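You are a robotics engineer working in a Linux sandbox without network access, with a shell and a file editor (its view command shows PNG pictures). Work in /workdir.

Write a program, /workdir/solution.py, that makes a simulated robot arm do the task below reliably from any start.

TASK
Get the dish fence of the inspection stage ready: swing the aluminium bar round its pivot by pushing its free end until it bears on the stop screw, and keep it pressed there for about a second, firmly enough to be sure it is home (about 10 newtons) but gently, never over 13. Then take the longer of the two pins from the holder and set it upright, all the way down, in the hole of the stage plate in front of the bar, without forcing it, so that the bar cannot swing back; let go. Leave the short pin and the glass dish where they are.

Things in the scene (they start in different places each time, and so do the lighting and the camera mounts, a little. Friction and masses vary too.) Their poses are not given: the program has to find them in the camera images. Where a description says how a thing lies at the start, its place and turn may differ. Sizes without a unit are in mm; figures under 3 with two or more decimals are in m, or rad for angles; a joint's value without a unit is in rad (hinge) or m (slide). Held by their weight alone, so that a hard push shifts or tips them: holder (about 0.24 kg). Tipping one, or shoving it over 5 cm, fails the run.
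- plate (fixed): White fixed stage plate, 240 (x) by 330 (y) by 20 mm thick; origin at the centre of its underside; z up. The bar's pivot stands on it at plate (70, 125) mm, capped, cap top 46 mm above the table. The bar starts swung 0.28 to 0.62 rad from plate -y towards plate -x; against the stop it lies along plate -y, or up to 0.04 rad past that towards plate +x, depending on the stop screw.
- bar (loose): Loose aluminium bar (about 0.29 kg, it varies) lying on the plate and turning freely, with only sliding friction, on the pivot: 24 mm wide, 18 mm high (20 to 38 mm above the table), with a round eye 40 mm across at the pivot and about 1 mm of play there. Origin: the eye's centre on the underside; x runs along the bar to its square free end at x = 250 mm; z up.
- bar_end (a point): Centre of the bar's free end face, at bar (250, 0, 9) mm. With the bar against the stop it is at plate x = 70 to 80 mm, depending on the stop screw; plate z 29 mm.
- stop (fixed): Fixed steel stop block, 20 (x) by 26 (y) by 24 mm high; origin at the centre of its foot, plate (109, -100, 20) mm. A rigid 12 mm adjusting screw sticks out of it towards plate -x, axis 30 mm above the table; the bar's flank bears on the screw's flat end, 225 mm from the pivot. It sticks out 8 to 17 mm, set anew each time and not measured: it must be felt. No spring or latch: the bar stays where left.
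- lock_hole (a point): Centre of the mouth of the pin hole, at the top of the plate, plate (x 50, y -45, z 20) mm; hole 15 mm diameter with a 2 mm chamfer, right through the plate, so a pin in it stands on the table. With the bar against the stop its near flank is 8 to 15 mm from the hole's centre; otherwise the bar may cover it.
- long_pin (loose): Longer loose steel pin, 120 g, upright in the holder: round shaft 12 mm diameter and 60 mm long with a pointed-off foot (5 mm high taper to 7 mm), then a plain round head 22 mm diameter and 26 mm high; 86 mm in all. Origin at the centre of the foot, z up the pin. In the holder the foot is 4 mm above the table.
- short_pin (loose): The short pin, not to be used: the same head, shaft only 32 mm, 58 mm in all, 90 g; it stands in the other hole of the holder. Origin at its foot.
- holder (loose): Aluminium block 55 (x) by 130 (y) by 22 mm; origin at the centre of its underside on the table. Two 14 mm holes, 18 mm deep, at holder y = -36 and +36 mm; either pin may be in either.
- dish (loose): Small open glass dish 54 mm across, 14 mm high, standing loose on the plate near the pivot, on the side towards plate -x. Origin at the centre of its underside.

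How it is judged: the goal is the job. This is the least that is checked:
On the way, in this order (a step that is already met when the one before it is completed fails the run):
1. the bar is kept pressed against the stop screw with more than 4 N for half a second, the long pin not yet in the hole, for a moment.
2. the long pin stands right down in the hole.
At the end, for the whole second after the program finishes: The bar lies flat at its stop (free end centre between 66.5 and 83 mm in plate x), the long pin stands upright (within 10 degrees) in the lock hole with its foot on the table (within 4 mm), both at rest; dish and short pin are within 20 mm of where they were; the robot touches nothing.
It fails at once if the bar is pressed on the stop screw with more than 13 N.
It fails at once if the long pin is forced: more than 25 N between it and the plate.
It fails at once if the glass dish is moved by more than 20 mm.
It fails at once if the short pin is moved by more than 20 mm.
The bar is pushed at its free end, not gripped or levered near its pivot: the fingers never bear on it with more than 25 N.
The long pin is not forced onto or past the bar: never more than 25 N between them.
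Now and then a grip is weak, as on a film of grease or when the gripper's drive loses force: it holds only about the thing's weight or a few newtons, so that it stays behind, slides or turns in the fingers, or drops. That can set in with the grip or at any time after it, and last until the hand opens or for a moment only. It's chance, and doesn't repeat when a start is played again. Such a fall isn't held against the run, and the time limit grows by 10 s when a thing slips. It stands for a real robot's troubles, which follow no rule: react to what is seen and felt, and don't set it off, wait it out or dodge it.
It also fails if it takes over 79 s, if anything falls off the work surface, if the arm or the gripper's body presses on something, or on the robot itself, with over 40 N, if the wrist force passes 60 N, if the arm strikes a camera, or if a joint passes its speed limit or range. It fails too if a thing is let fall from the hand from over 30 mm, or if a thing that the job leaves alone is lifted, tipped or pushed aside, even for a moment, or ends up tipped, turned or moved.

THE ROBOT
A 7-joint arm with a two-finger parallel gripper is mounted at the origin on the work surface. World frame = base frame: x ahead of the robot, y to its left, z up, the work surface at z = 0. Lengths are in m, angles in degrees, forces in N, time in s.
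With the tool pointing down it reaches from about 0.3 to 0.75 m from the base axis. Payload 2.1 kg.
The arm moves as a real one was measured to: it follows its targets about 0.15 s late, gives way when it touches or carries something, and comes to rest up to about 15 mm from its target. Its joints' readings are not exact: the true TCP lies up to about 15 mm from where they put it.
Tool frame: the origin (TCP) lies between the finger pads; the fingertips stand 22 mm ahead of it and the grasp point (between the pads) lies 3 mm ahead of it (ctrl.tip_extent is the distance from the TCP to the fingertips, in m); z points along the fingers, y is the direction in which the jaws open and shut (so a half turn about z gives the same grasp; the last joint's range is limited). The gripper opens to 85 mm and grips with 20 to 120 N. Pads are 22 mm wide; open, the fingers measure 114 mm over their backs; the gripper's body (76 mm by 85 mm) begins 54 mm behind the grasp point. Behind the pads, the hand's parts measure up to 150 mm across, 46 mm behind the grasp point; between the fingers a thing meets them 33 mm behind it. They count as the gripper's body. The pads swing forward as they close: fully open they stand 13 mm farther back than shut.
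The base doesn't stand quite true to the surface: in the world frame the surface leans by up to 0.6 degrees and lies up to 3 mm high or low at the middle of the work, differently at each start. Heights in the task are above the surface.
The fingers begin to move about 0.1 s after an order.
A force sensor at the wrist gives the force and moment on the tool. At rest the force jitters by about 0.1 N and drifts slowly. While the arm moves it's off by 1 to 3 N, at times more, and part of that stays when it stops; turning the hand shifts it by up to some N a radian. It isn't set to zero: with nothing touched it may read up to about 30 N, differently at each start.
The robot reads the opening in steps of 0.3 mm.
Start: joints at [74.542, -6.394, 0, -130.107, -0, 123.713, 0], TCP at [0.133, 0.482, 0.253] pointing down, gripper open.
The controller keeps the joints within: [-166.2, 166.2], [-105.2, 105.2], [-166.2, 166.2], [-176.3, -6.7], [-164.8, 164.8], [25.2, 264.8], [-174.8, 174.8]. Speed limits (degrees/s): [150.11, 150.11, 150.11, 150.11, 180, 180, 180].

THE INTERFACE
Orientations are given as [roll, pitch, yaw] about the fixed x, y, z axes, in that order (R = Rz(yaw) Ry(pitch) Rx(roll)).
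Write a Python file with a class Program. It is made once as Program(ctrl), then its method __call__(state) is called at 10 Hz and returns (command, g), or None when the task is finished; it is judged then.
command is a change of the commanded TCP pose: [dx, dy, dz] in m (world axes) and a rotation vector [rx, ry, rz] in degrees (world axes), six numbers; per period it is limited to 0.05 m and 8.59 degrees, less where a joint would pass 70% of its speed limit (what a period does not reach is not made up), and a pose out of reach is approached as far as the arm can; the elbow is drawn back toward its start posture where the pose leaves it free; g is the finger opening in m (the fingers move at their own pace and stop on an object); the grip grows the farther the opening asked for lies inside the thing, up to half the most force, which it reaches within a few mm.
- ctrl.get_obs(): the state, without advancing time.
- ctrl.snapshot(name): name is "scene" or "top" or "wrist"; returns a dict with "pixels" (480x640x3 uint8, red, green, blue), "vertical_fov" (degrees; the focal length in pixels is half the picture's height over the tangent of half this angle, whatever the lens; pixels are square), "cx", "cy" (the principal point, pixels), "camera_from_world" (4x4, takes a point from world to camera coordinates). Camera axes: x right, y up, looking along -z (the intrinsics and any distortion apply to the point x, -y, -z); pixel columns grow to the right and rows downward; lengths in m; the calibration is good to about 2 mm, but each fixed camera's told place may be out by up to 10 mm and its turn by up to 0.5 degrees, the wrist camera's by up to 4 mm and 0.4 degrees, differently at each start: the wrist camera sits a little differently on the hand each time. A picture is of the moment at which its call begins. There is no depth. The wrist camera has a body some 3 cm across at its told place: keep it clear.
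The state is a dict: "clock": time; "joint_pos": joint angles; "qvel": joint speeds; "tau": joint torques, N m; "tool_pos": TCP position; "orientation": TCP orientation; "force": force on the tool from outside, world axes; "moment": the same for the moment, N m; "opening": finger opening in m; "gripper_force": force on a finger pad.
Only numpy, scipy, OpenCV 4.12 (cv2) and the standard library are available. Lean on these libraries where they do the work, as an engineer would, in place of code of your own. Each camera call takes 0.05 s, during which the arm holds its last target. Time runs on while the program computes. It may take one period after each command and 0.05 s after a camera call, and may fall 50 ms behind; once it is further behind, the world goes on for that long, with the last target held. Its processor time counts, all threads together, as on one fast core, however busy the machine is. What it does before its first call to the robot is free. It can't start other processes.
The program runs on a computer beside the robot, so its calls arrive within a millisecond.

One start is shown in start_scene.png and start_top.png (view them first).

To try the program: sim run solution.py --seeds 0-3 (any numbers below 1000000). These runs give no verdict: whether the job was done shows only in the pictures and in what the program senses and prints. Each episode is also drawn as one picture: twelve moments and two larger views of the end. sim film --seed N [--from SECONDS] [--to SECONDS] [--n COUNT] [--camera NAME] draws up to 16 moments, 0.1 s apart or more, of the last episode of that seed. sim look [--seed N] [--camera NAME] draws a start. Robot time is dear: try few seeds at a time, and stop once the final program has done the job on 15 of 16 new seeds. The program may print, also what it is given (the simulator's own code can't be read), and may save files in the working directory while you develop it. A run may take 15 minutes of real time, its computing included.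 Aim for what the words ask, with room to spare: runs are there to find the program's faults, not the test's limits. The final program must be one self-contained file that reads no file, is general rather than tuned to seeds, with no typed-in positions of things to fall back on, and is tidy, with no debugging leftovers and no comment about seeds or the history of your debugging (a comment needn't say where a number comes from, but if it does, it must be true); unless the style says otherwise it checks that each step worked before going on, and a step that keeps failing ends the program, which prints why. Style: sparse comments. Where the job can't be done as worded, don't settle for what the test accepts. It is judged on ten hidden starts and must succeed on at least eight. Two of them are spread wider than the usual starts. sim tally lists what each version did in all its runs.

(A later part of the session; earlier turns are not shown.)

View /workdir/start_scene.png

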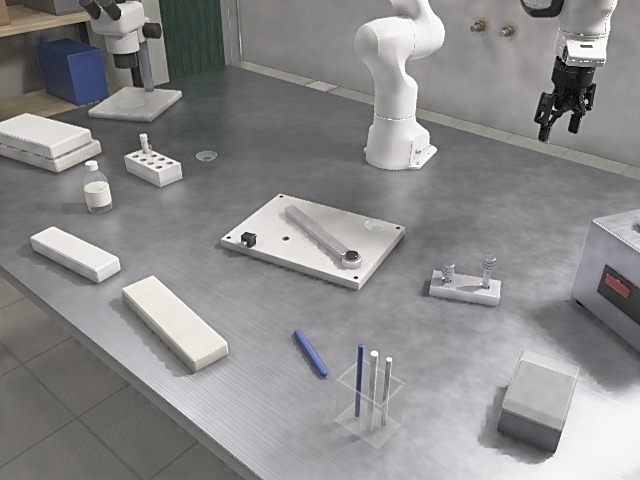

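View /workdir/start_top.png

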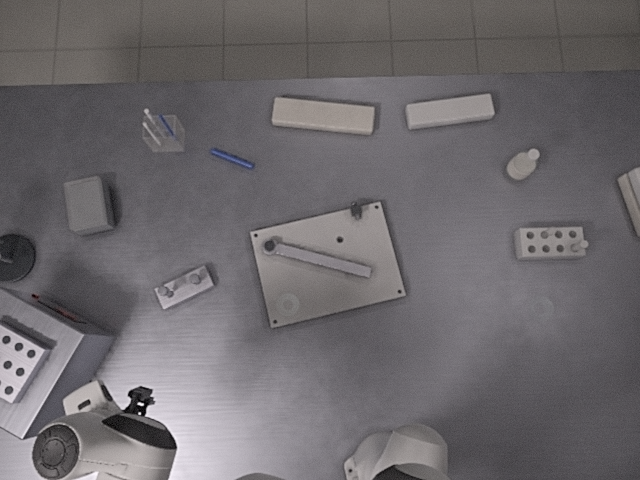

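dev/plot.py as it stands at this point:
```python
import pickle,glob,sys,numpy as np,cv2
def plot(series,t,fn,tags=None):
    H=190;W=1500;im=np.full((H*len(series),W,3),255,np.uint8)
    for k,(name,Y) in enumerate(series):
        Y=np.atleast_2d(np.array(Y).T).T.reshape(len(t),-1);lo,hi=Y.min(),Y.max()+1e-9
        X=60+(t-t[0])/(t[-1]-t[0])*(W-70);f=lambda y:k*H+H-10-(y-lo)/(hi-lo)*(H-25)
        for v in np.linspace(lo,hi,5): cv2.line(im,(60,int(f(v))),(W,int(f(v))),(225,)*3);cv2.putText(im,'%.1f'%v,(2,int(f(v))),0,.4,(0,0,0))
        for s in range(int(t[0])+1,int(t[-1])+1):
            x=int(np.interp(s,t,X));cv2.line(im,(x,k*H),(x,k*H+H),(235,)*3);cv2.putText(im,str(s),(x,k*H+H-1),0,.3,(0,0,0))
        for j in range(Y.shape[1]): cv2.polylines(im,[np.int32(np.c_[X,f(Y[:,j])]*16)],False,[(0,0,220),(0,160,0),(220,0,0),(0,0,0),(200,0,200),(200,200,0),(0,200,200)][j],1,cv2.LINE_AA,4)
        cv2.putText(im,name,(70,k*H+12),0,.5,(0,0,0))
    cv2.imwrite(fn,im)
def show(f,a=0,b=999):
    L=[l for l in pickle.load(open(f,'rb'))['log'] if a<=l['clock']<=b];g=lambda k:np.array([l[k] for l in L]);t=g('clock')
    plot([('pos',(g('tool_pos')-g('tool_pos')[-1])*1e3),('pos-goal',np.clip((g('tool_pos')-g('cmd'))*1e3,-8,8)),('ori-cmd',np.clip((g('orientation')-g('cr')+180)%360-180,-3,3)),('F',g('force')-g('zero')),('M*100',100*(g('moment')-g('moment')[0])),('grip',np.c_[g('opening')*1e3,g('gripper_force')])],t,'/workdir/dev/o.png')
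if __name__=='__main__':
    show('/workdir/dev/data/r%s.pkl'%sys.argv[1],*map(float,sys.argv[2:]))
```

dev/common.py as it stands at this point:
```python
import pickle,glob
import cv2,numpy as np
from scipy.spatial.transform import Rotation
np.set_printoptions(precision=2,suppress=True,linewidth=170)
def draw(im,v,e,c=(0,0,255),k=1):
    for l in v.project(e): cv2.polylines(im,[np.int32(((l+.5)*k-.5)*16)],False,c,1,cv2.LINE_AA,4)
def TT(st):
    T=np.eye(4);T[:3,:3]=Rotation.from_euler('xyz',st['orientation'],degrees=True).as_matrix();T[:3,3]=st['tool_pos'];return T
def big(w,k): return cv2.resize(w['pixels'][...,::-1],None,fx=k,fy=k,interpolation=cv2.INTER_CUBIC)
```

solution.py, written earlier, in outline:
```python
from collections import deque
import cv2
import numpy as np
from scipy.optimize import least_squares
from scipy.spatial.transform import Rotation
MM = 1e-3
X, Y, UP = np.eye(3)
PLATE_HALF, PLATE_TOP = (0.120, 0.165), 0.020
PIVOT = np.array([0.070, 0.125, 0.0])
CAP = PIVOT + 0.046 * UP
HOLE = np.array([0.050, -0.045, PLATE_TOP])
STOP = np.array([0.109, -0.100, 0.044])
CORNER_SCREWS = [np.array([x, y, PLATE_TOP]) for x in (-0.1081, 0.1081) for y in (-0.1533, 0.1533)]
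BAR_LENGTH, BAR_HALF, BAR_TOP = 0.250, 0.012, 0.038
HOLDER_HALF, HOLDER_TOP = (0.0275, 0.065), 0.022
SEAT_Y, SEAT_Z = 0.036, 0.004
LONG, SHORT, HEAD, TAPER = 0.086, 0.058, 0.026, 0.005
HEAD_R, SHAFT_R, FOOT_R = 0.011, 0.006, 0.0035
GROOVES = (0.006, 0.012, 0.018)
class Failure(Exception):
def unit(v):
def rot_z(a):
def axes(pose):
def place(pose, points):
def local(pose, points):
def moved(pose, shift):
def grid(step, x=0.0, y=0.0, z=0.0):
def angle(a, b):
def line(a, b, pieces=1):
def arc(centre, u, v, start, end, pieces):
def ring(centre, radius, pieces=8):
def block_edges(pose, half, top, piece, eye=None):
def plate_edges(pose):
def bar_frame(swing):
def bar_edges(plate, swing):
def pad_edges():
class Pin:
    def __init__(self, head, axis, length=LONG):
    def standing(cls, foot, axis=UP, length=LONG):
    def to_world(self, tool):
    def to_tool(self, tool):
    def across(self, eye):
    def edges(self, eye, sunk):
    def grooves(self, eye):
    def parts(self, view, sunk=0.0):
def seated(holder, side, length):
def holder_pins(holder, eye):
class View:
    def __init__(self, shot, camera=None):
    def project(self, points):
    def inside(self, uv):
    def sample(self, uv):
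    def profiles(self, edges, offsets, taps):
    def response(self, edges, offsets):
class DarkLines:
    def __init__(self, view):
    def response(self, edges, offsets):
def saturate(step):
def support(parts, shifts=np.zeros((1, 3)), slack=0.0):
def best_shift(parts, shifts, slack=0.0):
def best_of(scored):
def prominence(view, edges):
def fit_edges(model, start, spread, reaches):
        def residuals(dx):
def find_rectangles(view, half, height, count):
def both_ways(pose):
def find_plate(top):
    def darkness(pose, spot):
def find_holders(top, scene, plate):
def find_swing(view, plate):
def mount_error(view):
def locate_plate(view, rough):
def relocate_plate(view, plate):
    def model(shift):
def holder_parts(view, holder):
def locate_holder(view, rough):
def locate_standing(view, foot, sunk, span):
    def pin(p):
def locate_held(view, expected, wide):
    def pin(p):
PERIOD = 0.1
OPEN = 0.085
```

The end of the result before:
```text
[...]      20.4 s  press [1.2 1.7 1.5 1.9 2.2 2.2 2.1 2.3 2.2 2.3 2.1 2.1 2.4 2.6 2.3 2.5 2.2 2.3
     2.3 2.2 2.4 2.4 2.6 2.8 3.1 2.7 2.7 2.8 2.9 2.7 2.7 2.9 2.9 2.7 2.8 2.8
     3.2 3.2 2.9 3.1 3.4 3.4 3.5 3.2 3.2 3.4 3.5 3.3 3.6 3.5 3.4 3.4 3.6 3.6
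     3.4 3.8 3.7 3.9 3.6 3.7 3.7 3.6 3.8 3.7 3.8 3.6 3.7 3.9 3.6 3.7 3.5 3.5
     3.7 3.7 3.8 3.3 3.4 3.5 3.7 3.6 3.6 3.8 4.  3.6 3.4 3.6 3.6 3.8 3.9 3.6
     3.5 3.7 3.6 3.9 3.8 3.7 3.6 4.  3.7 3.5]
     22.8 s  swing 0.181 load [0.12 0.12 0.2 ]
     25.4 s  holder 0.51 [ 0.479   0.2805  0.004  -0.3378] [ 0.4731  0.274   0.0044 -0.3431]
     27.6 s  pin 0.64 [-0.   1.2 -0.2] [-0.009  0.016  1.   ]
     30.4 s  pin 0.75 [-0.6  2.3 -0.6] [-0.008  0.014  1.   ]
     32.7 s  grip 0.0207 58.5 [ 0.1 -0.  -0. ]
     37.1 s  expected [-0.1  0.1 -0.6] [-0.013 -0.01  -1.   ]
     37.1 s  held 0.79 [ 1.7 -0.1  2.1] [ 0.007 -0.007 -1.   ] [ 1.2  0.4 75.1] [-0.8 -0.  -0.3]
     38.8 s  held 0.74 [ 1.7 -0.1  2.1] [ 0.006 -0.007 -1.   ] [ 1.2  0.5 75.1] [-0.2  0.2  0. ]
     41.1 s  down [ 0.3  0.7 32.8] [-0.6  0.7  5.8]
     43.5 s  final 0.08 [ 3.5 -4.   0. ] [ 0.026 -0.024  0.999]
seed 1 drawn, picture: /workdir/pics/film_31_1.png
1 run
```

```bash
cd /workdir; python3 dev/plot.py ca5a9 4 24
```

View /workdir/dev/o.png

View /workdir/pics/film_31_1.png

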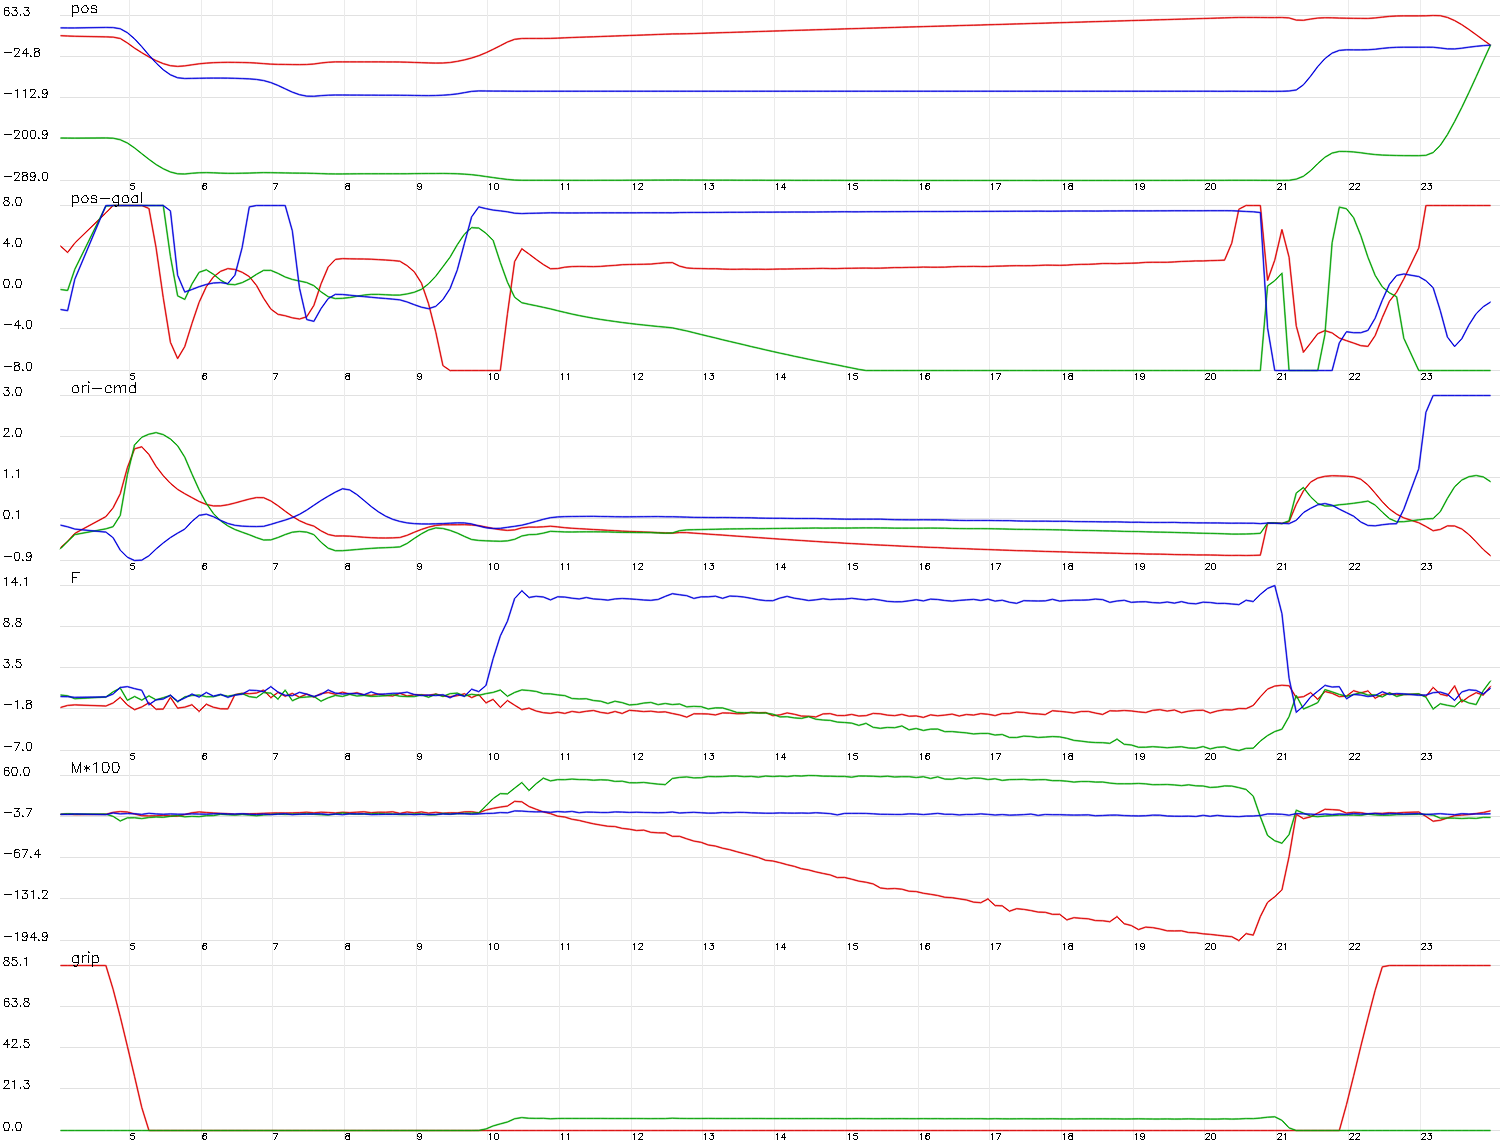

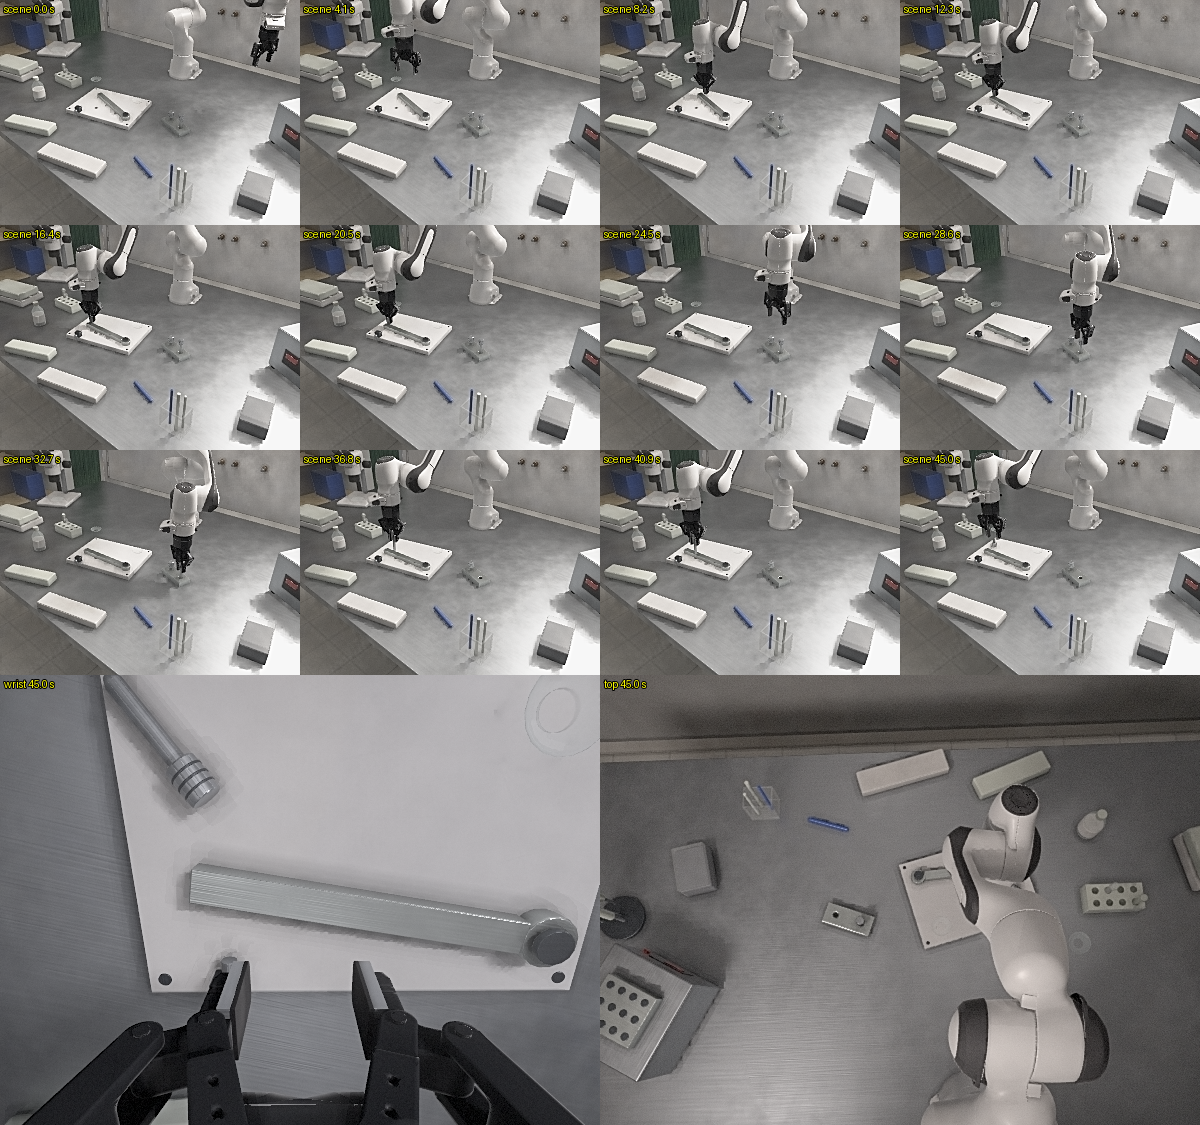

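```bash
cd /workdir/dev; cat > kin.py <<'E'
from common import *
DH=[(0,.333,0),(0,0,-90),(0,.316,90),(.0825,0,90),(-.0825,.384,-90),(0,0,90),(.088,0,90)]
def fk(q):
    T=np.eye(4);o=[];z=[]
    for (a,d,al),t in zip(DH,np.radians(q)):
        A=np.eye(4);A[:3,:3]=Rotation.from_euler('XZ',[np.radians(al),t]).as_matrix();A[:3,3]=[a,-np.sin(np.radians(al))*d,np.cos(np.radians(al))*d]
        T=T@A;o.append(T[:3,3]);z.append(T[:3,2])
    return T,np.array(o),np.array(z)
def jac(q,p):
    T,o,z=fk(q);return np.vstack([np.cross(z,p-o).T,z.T])
E
cat > t5.py <<'E'
from kin import *
import plot
L=pickle.load(open(sorted(glob.glob('data/e*.pkl'))[0],'rb'))['log']
for l in L[::60]: print((np.linalg.inv(fk(l['joint_pos'])[0])@TT(l)).round(4)[:3].ravel()*1000)
g=lambda k:np.array([l[k] for l in L]);t=g('clock')
E=[];
for i in range(1,len(L)):
    l=L[i];c=L[i-1]
    e=np.r_[c['cmd']-l['tool_pos'],(Rotation.from_euler('xyz',c['cr'],degrees=True)*Rotation.from_euler('xyz',l['orientation'],degrees=True).inv()).as_rotvec()]
    E.append(np.degrees(np.linalg.pinv(jac(l['joint_pos'],l['tool_pos']))@e))
E=np.array(E);V=g('qvel')[1:];tau=g('tau')[1:]
plot.plot([('j%d e*5, qvel, tau*3'%(j+1),np.clip(np.c_[5*(E[:,j]-.12*V[:,j]),V[:,j],3*(tau[:,j]-tau[-1,j])],-8,8)) for j in range(7)],t[1:],'o.png')
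E
python3 t5.py
```

View /workdir/dev/o.png

```text
[1000.     0.    -0.     0.    -0.  1000.    -0.    -0.     0.     0.  1000.   258.4]
[1000.    -0.    -0.    -0.     0.  1000.    -0.    -0.     0.     0.  1000.   258.4]
[1000.    -0.    -0.    -0.     0.  1000.    -0.    -0.     0.     0.  1000.   258.4]
[1000.    -0.    -0.    -0.     0.  1000.    -0.    -0.     0.     0.  1000.   258.4]
```

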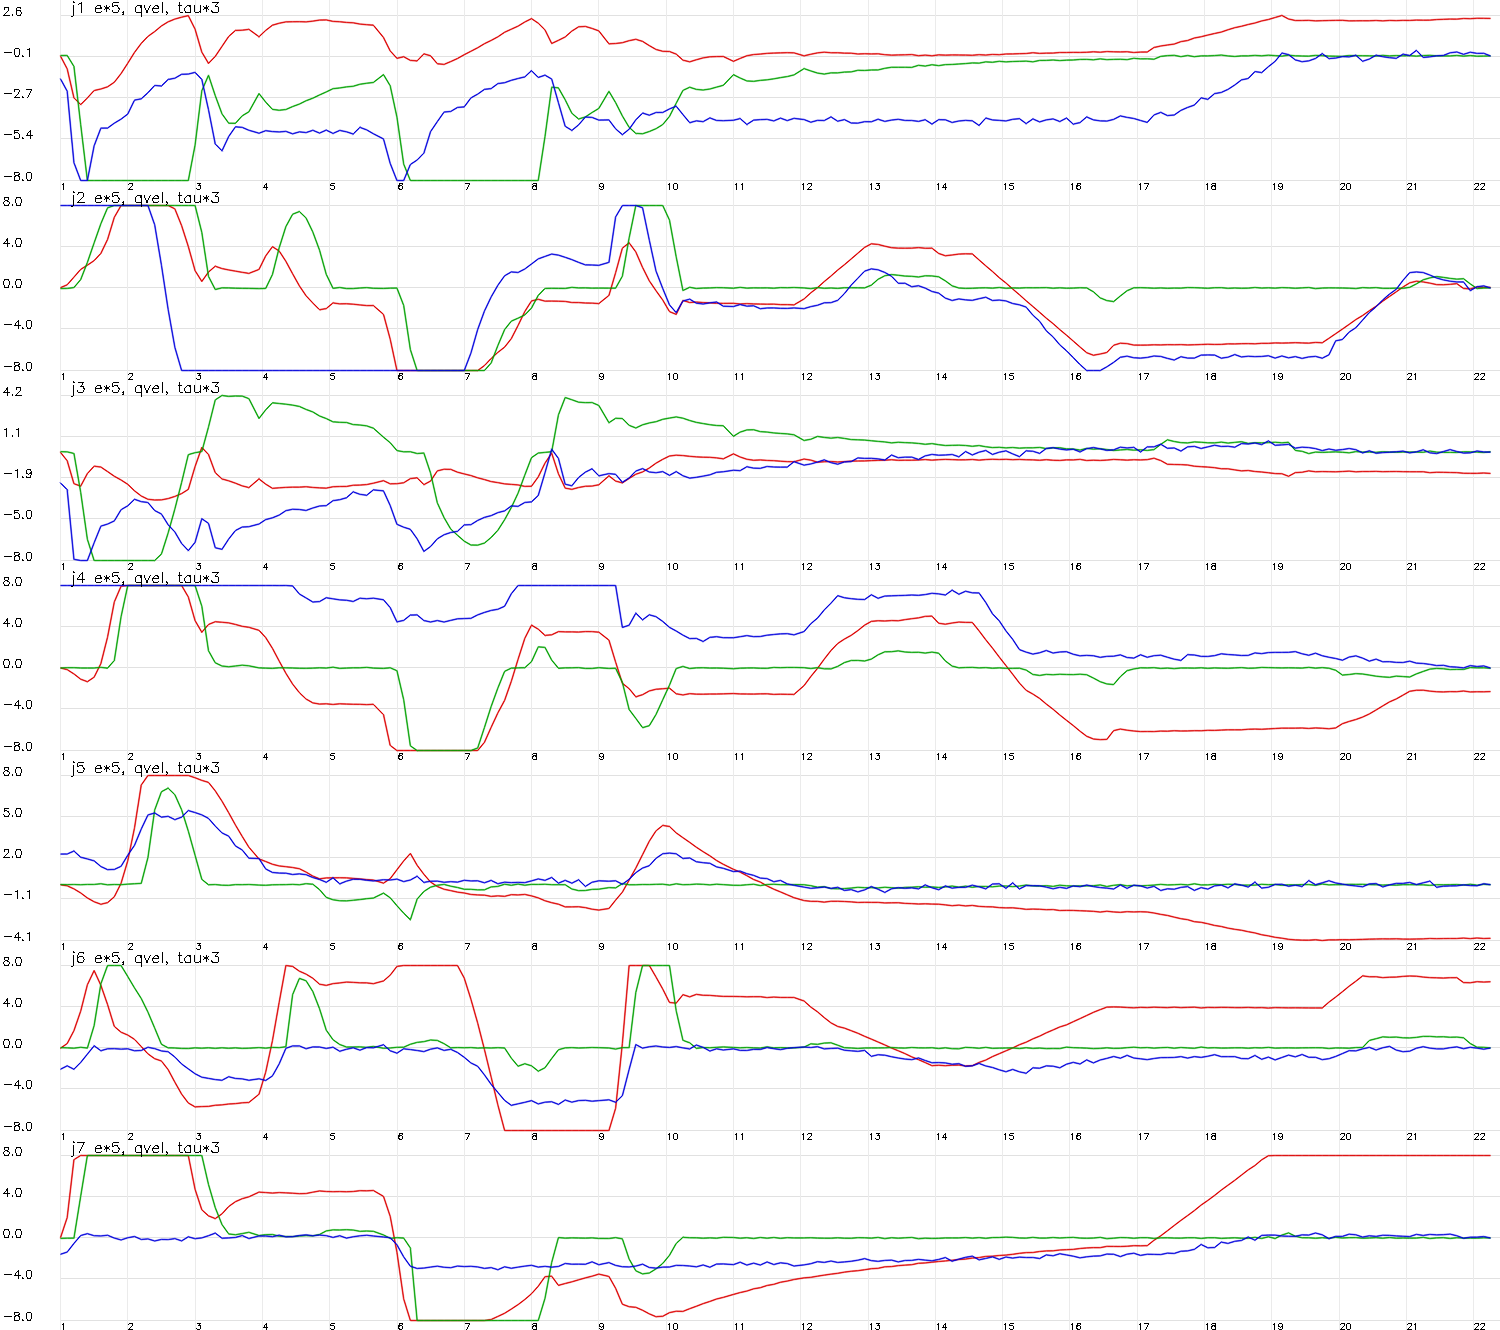

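```bash
cd /workdir/dev; cat > t6.py <<'E'
from kin import *
import plot
def frames(q):
    T=np.eye(4);o=[]
    for (a,d,al),t in zip(DH,np.radians(q)):
        A=np.eye(4);A[:3,:3]=Rotation.from_euler('XZ',[np.radians(al),t]).as_matrix();A[:3,3]=[a,-np.sin(np.radians(al))*d,np.cos(np.radians(al))*d]
        T=T@A;o.append(T)
    return o
def grav(q):
    F=frames(q);G=np.zeros((7,7,4))
    for i in range(7):
        for j in range(i+1):
            z=F[j][:3,2];G[j,i,0]=np.cross(z,F[i][:3,3]-F[j][:3,3])[2]
            for k in range(3):G[j,i,k+1]=np.cross(z,F[i][:3,k])[2]
    return 9.81*G.reshape(7,-1)
for back in (0,.1514,.2,.2584):
  for f in sorted(glob.glob('data/e*.pkl'))[:1]+['data/rca5a9.pkl']:
    L=pickle.load(open(f,'rb'))['log'];A=[];b=[]
    if 'sent' in L[0]: continue
    for i in range(3,len(L)):
        l=L[i];c=L[i-1]
        if np.abs(l['qvel']).max()>5 or np.linalg.norm(L[i]['cmd']-L[i-2]['cmd'])>.003: continue
        e=np.r_[c['cmd']-l['tool_pos'],(Rotation.from_euler('xyz',c['cr'],degrees=True)*Rotation.from_euler('xyz',l['orientation'],degrees=True).inv()).as_rotvec()]
        eq=np.linalg.pinv(jac(l['joint_pos'],l['tool_pos']))@e
        J=jac(l['joint_pos'],l['tool_pos']-back*TT(l)[:3,2]);v=np.radians(l['qvel']);dc=np.linalg.pinv(jac(l['joint_pos'],l['tool_pos']))@np.r_[c['cmd']-L[i-2]['cmd'],0,0,0]*10
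        def K(x): return np.c_[np.diag(x)[:,1::2],J[:3].T@J[:3]@x,J[3:].T@J[3:]@x]
        r=np.c_[K(eq),K(v)[:,3:],K(dc)[:,3:],grav(l['joint_pos'])]
        A.append(r[1::2]);b.append(l['tau'][1::2])
    A=np.vstack(A);b=np.concatenate(b);x=np.linalg.lstsq(A,b,rcond=1e-7)[0];print(back,x[:9],np.std(A@x-b))
E
python3 t6.py
```

```text
0 [ 66.58  27.23  24.64 339.42 123.55 -19.43  -5.23   6.91  -0.  ] 0.132567806110374
0.1514 [ 23.94  20.36  24.68 801.51 -45.47 -49.83  -0.34 -71.06   0.  ] 0.059312113692170064
0.2 [ 16.71  23.23  24.52 810.62   4.73 -57.27   7.59 -76.19  -0.  ] 0.07530687850460764
0.2584 [ 26.52  30.62  23.35 613.88 161.11 -50.71  16.77 -53.71  -0.  ] 0.1257918624480303
```

```bash
cd /workdir/dev; cat > t7.py <<'E'
from kin import *
import plot
KQ=np.diag([40,30,50,25,35,25,10.]);KX=np.diag([750]*3+[15.]*3)
for f in sorted(glob.glob('data/e*.pkl'))+['data/rca5a9.pkl']:
    L=pickle.load(open(f,'rb'))['log'];T=[];V=[]
    if 'sent' in L[0]: continue
    for i in range(3,len(L)):
        l=L[i];c=L[i-1]
        e=np.r_[c['cmd']-l['tool_pos'],(Rotation.from_euler('xyz',c['cr'],degrees=True)*Rotation.from_euler('xyz',l['orientation'],degrees=True).inv()).as_rotvec()]
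        eq=np.linalg.pinv(jac(l['joint_pos'],l['tool_pos']))@e
        J=jac(l['joint_pos'],l['tool_pos']-.1514*TT(l)[:3,2])
        T.append((KQ+J.T@KX@J)@(eq-.14*np.radians(l['qvel'])));V.append(l['qvel'])
    T=np.array(T);V=np.array(V);slow=np.abs(V).max(1)<6
    for s in(1,-1): print(np.array([np.median(T[slow&(s*V[:,j]>.25),j]) if (slow&(s*V[:,j]>.25)).any() else np.nan for j in range(7)]))
    if len(L)>200: plot.plot([('j%d tau, qvel'%(j+1),np.clip(np.c_[T[:,j],V[:,j]],-2.5,2.5)) for j in range(7)],np.array([l['clock'] for l in L[3:]]),'o.png')
E
python3 t7.py
```

View /workdir/dev/o.png

```text
[  nan  0.6  -0.36  1.22   nan  0.66  0.43]
[-0.21 -2.01 -4.59 -0.65  0.15 -1.24 -0.43]
[  nan  1.67 -0.88  0.89   nan  0.67  0.49]
[-0.42 -0.38 -3.99 -1.73   nan -1.24 -0.44]
[  nan  0.19 -1.09  1.12   nan  0.74  0.42]
[-0.41   nan -4.69 -2.71  0.3  -1.13 -0.48]
[  nan  0.28 -0.99  1.11   nan  0.63  0.45]
[-0.16 -1.39 -4.79 -1.86  0.08 -1.2  -0.42]
```

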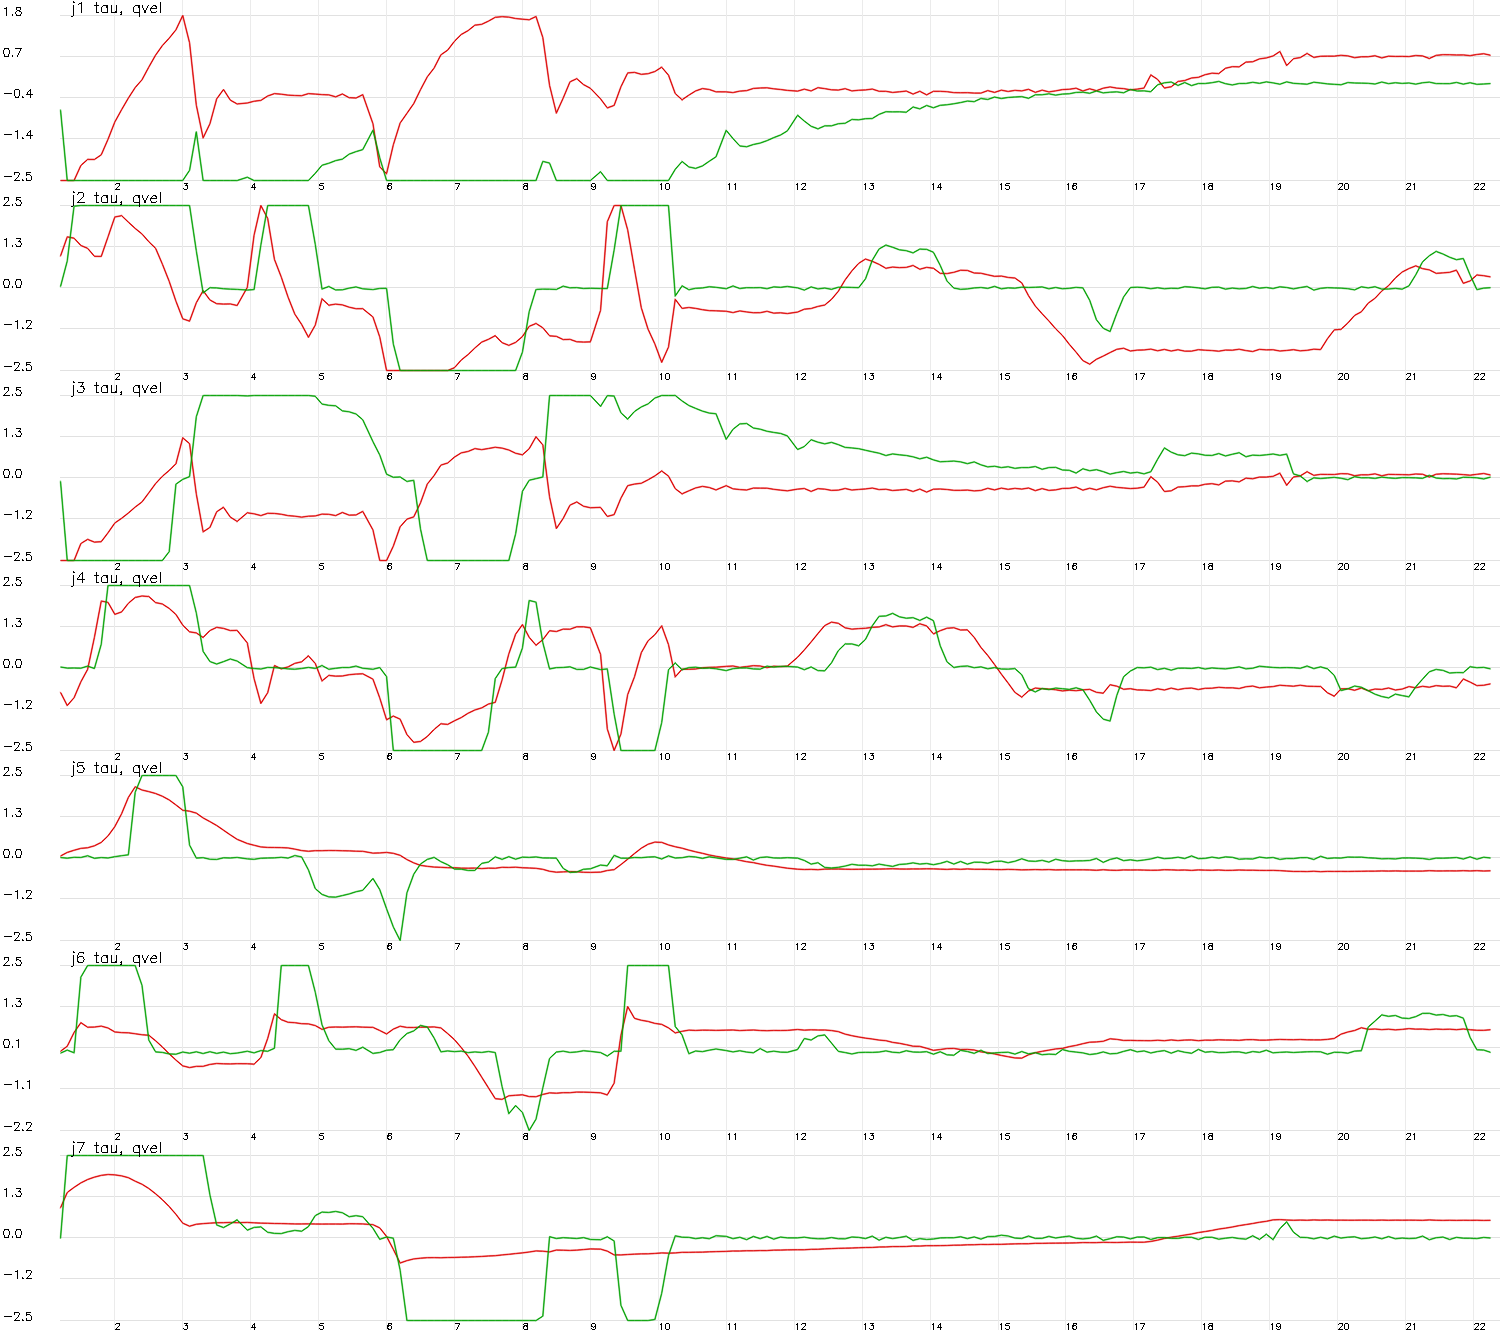

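```bash
cd /workdir/dev; cat > t8.py <<'E'
import sys;sys.path.insert(0,'/workdir')
from solution import *
from common import *
d=pickle.load(open('data/r%s.pkl'%sys.argv[1],'rb'))
W=[(st,s) for n,st,s in d['shots'] if n=='wrist']
print([(i,round(st['clock'],1)) for i,(st,s) in enumerate(W)])
def vw(s): return View(s,np.linalg.inv(s['camera_from_world'])@d['fix'])
ims=[]
def add(s,parts):
    im=big(s,3)
    for v,e in parts: draw(im,v,e,(0,0,255) if isinstance(v,View) else (0,255,0),3)
    ims.append(im[660:1380,660:1260])
st,s=W[3];v=vw(s);sc,h=locate_holder(v,d['holder']);print(h*1e3,d['holder']*1e3);add(s,holder_parts(v,h))
for i in(4,5):
    st,s=W[i];v=vw(s);sc,p=locate_standing(v,seated(d['holder'],1,LONG).foot,.018,.004);add(s,p.parts(v,.018));print(p.to_tool(TT(st)).head*1e3)
for i in(6,8,11):
    st,s=W[i];v=View(s,d['mount']);sc,p=locate_held(v,Pin(np.zeros(3),-UP),False);print(sc,p.head*1e3,p.axis)
    pl=fit_edges(lambda x:[(vw(s),plate_edges(x))],d['plate'],[.01]*3+[.02]*3,(5,3,2));print(pl*1e3,local(pl,p.to_world(TT(st)).foot)*1e3)
    add(s,p.parts(v))
cv2.imwrite('o.png',np.vstack([np.hstack(ims[i*3:i*3+3]) for i in range(2)]))
E
python3 t8.py ca5a9
```

View /workdir/dev/o.png

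```text
[(0, 4.2), (1, 4.3), (2, 22.8), (3, 25.4), (4, 27.6), (5, 30.4), (6, 37.1), (7, 37.2), (8, 38.8), (9, 38.9), (10, 40.7), (11, 41.4), (12, 43.5)]
[ 479.02  280.44    4.02 -338.18] [ 479.01  280.53    4.   -337.81]
[-0.64 -2.99 45.55]
[-1.65  0.42 -1.07]
0.79236925 [ 1.64 -0.1   2.03] [ 0.01 -0.01 -1.  ]
[543.82 -54.77   3.71 266.   -20.55  -0.35] [ 51.61 -43.48  53.54]
0.74533486 [ 1.82 -0.08  2.29] [ 0.01 -0.01 -1.  ]
[543.7  -54.52   3.52 266.08 -21.78   1.04] [ 51.82 -44.35  43.98]
0.761639 [ 1.69 -0.12  1.92] [ 0.01 -0.   -1.  ]
[542.87 -53.53   3.26 265.34 -25.32   1.17] [ 49.77 -45.08  33.7 ]
```

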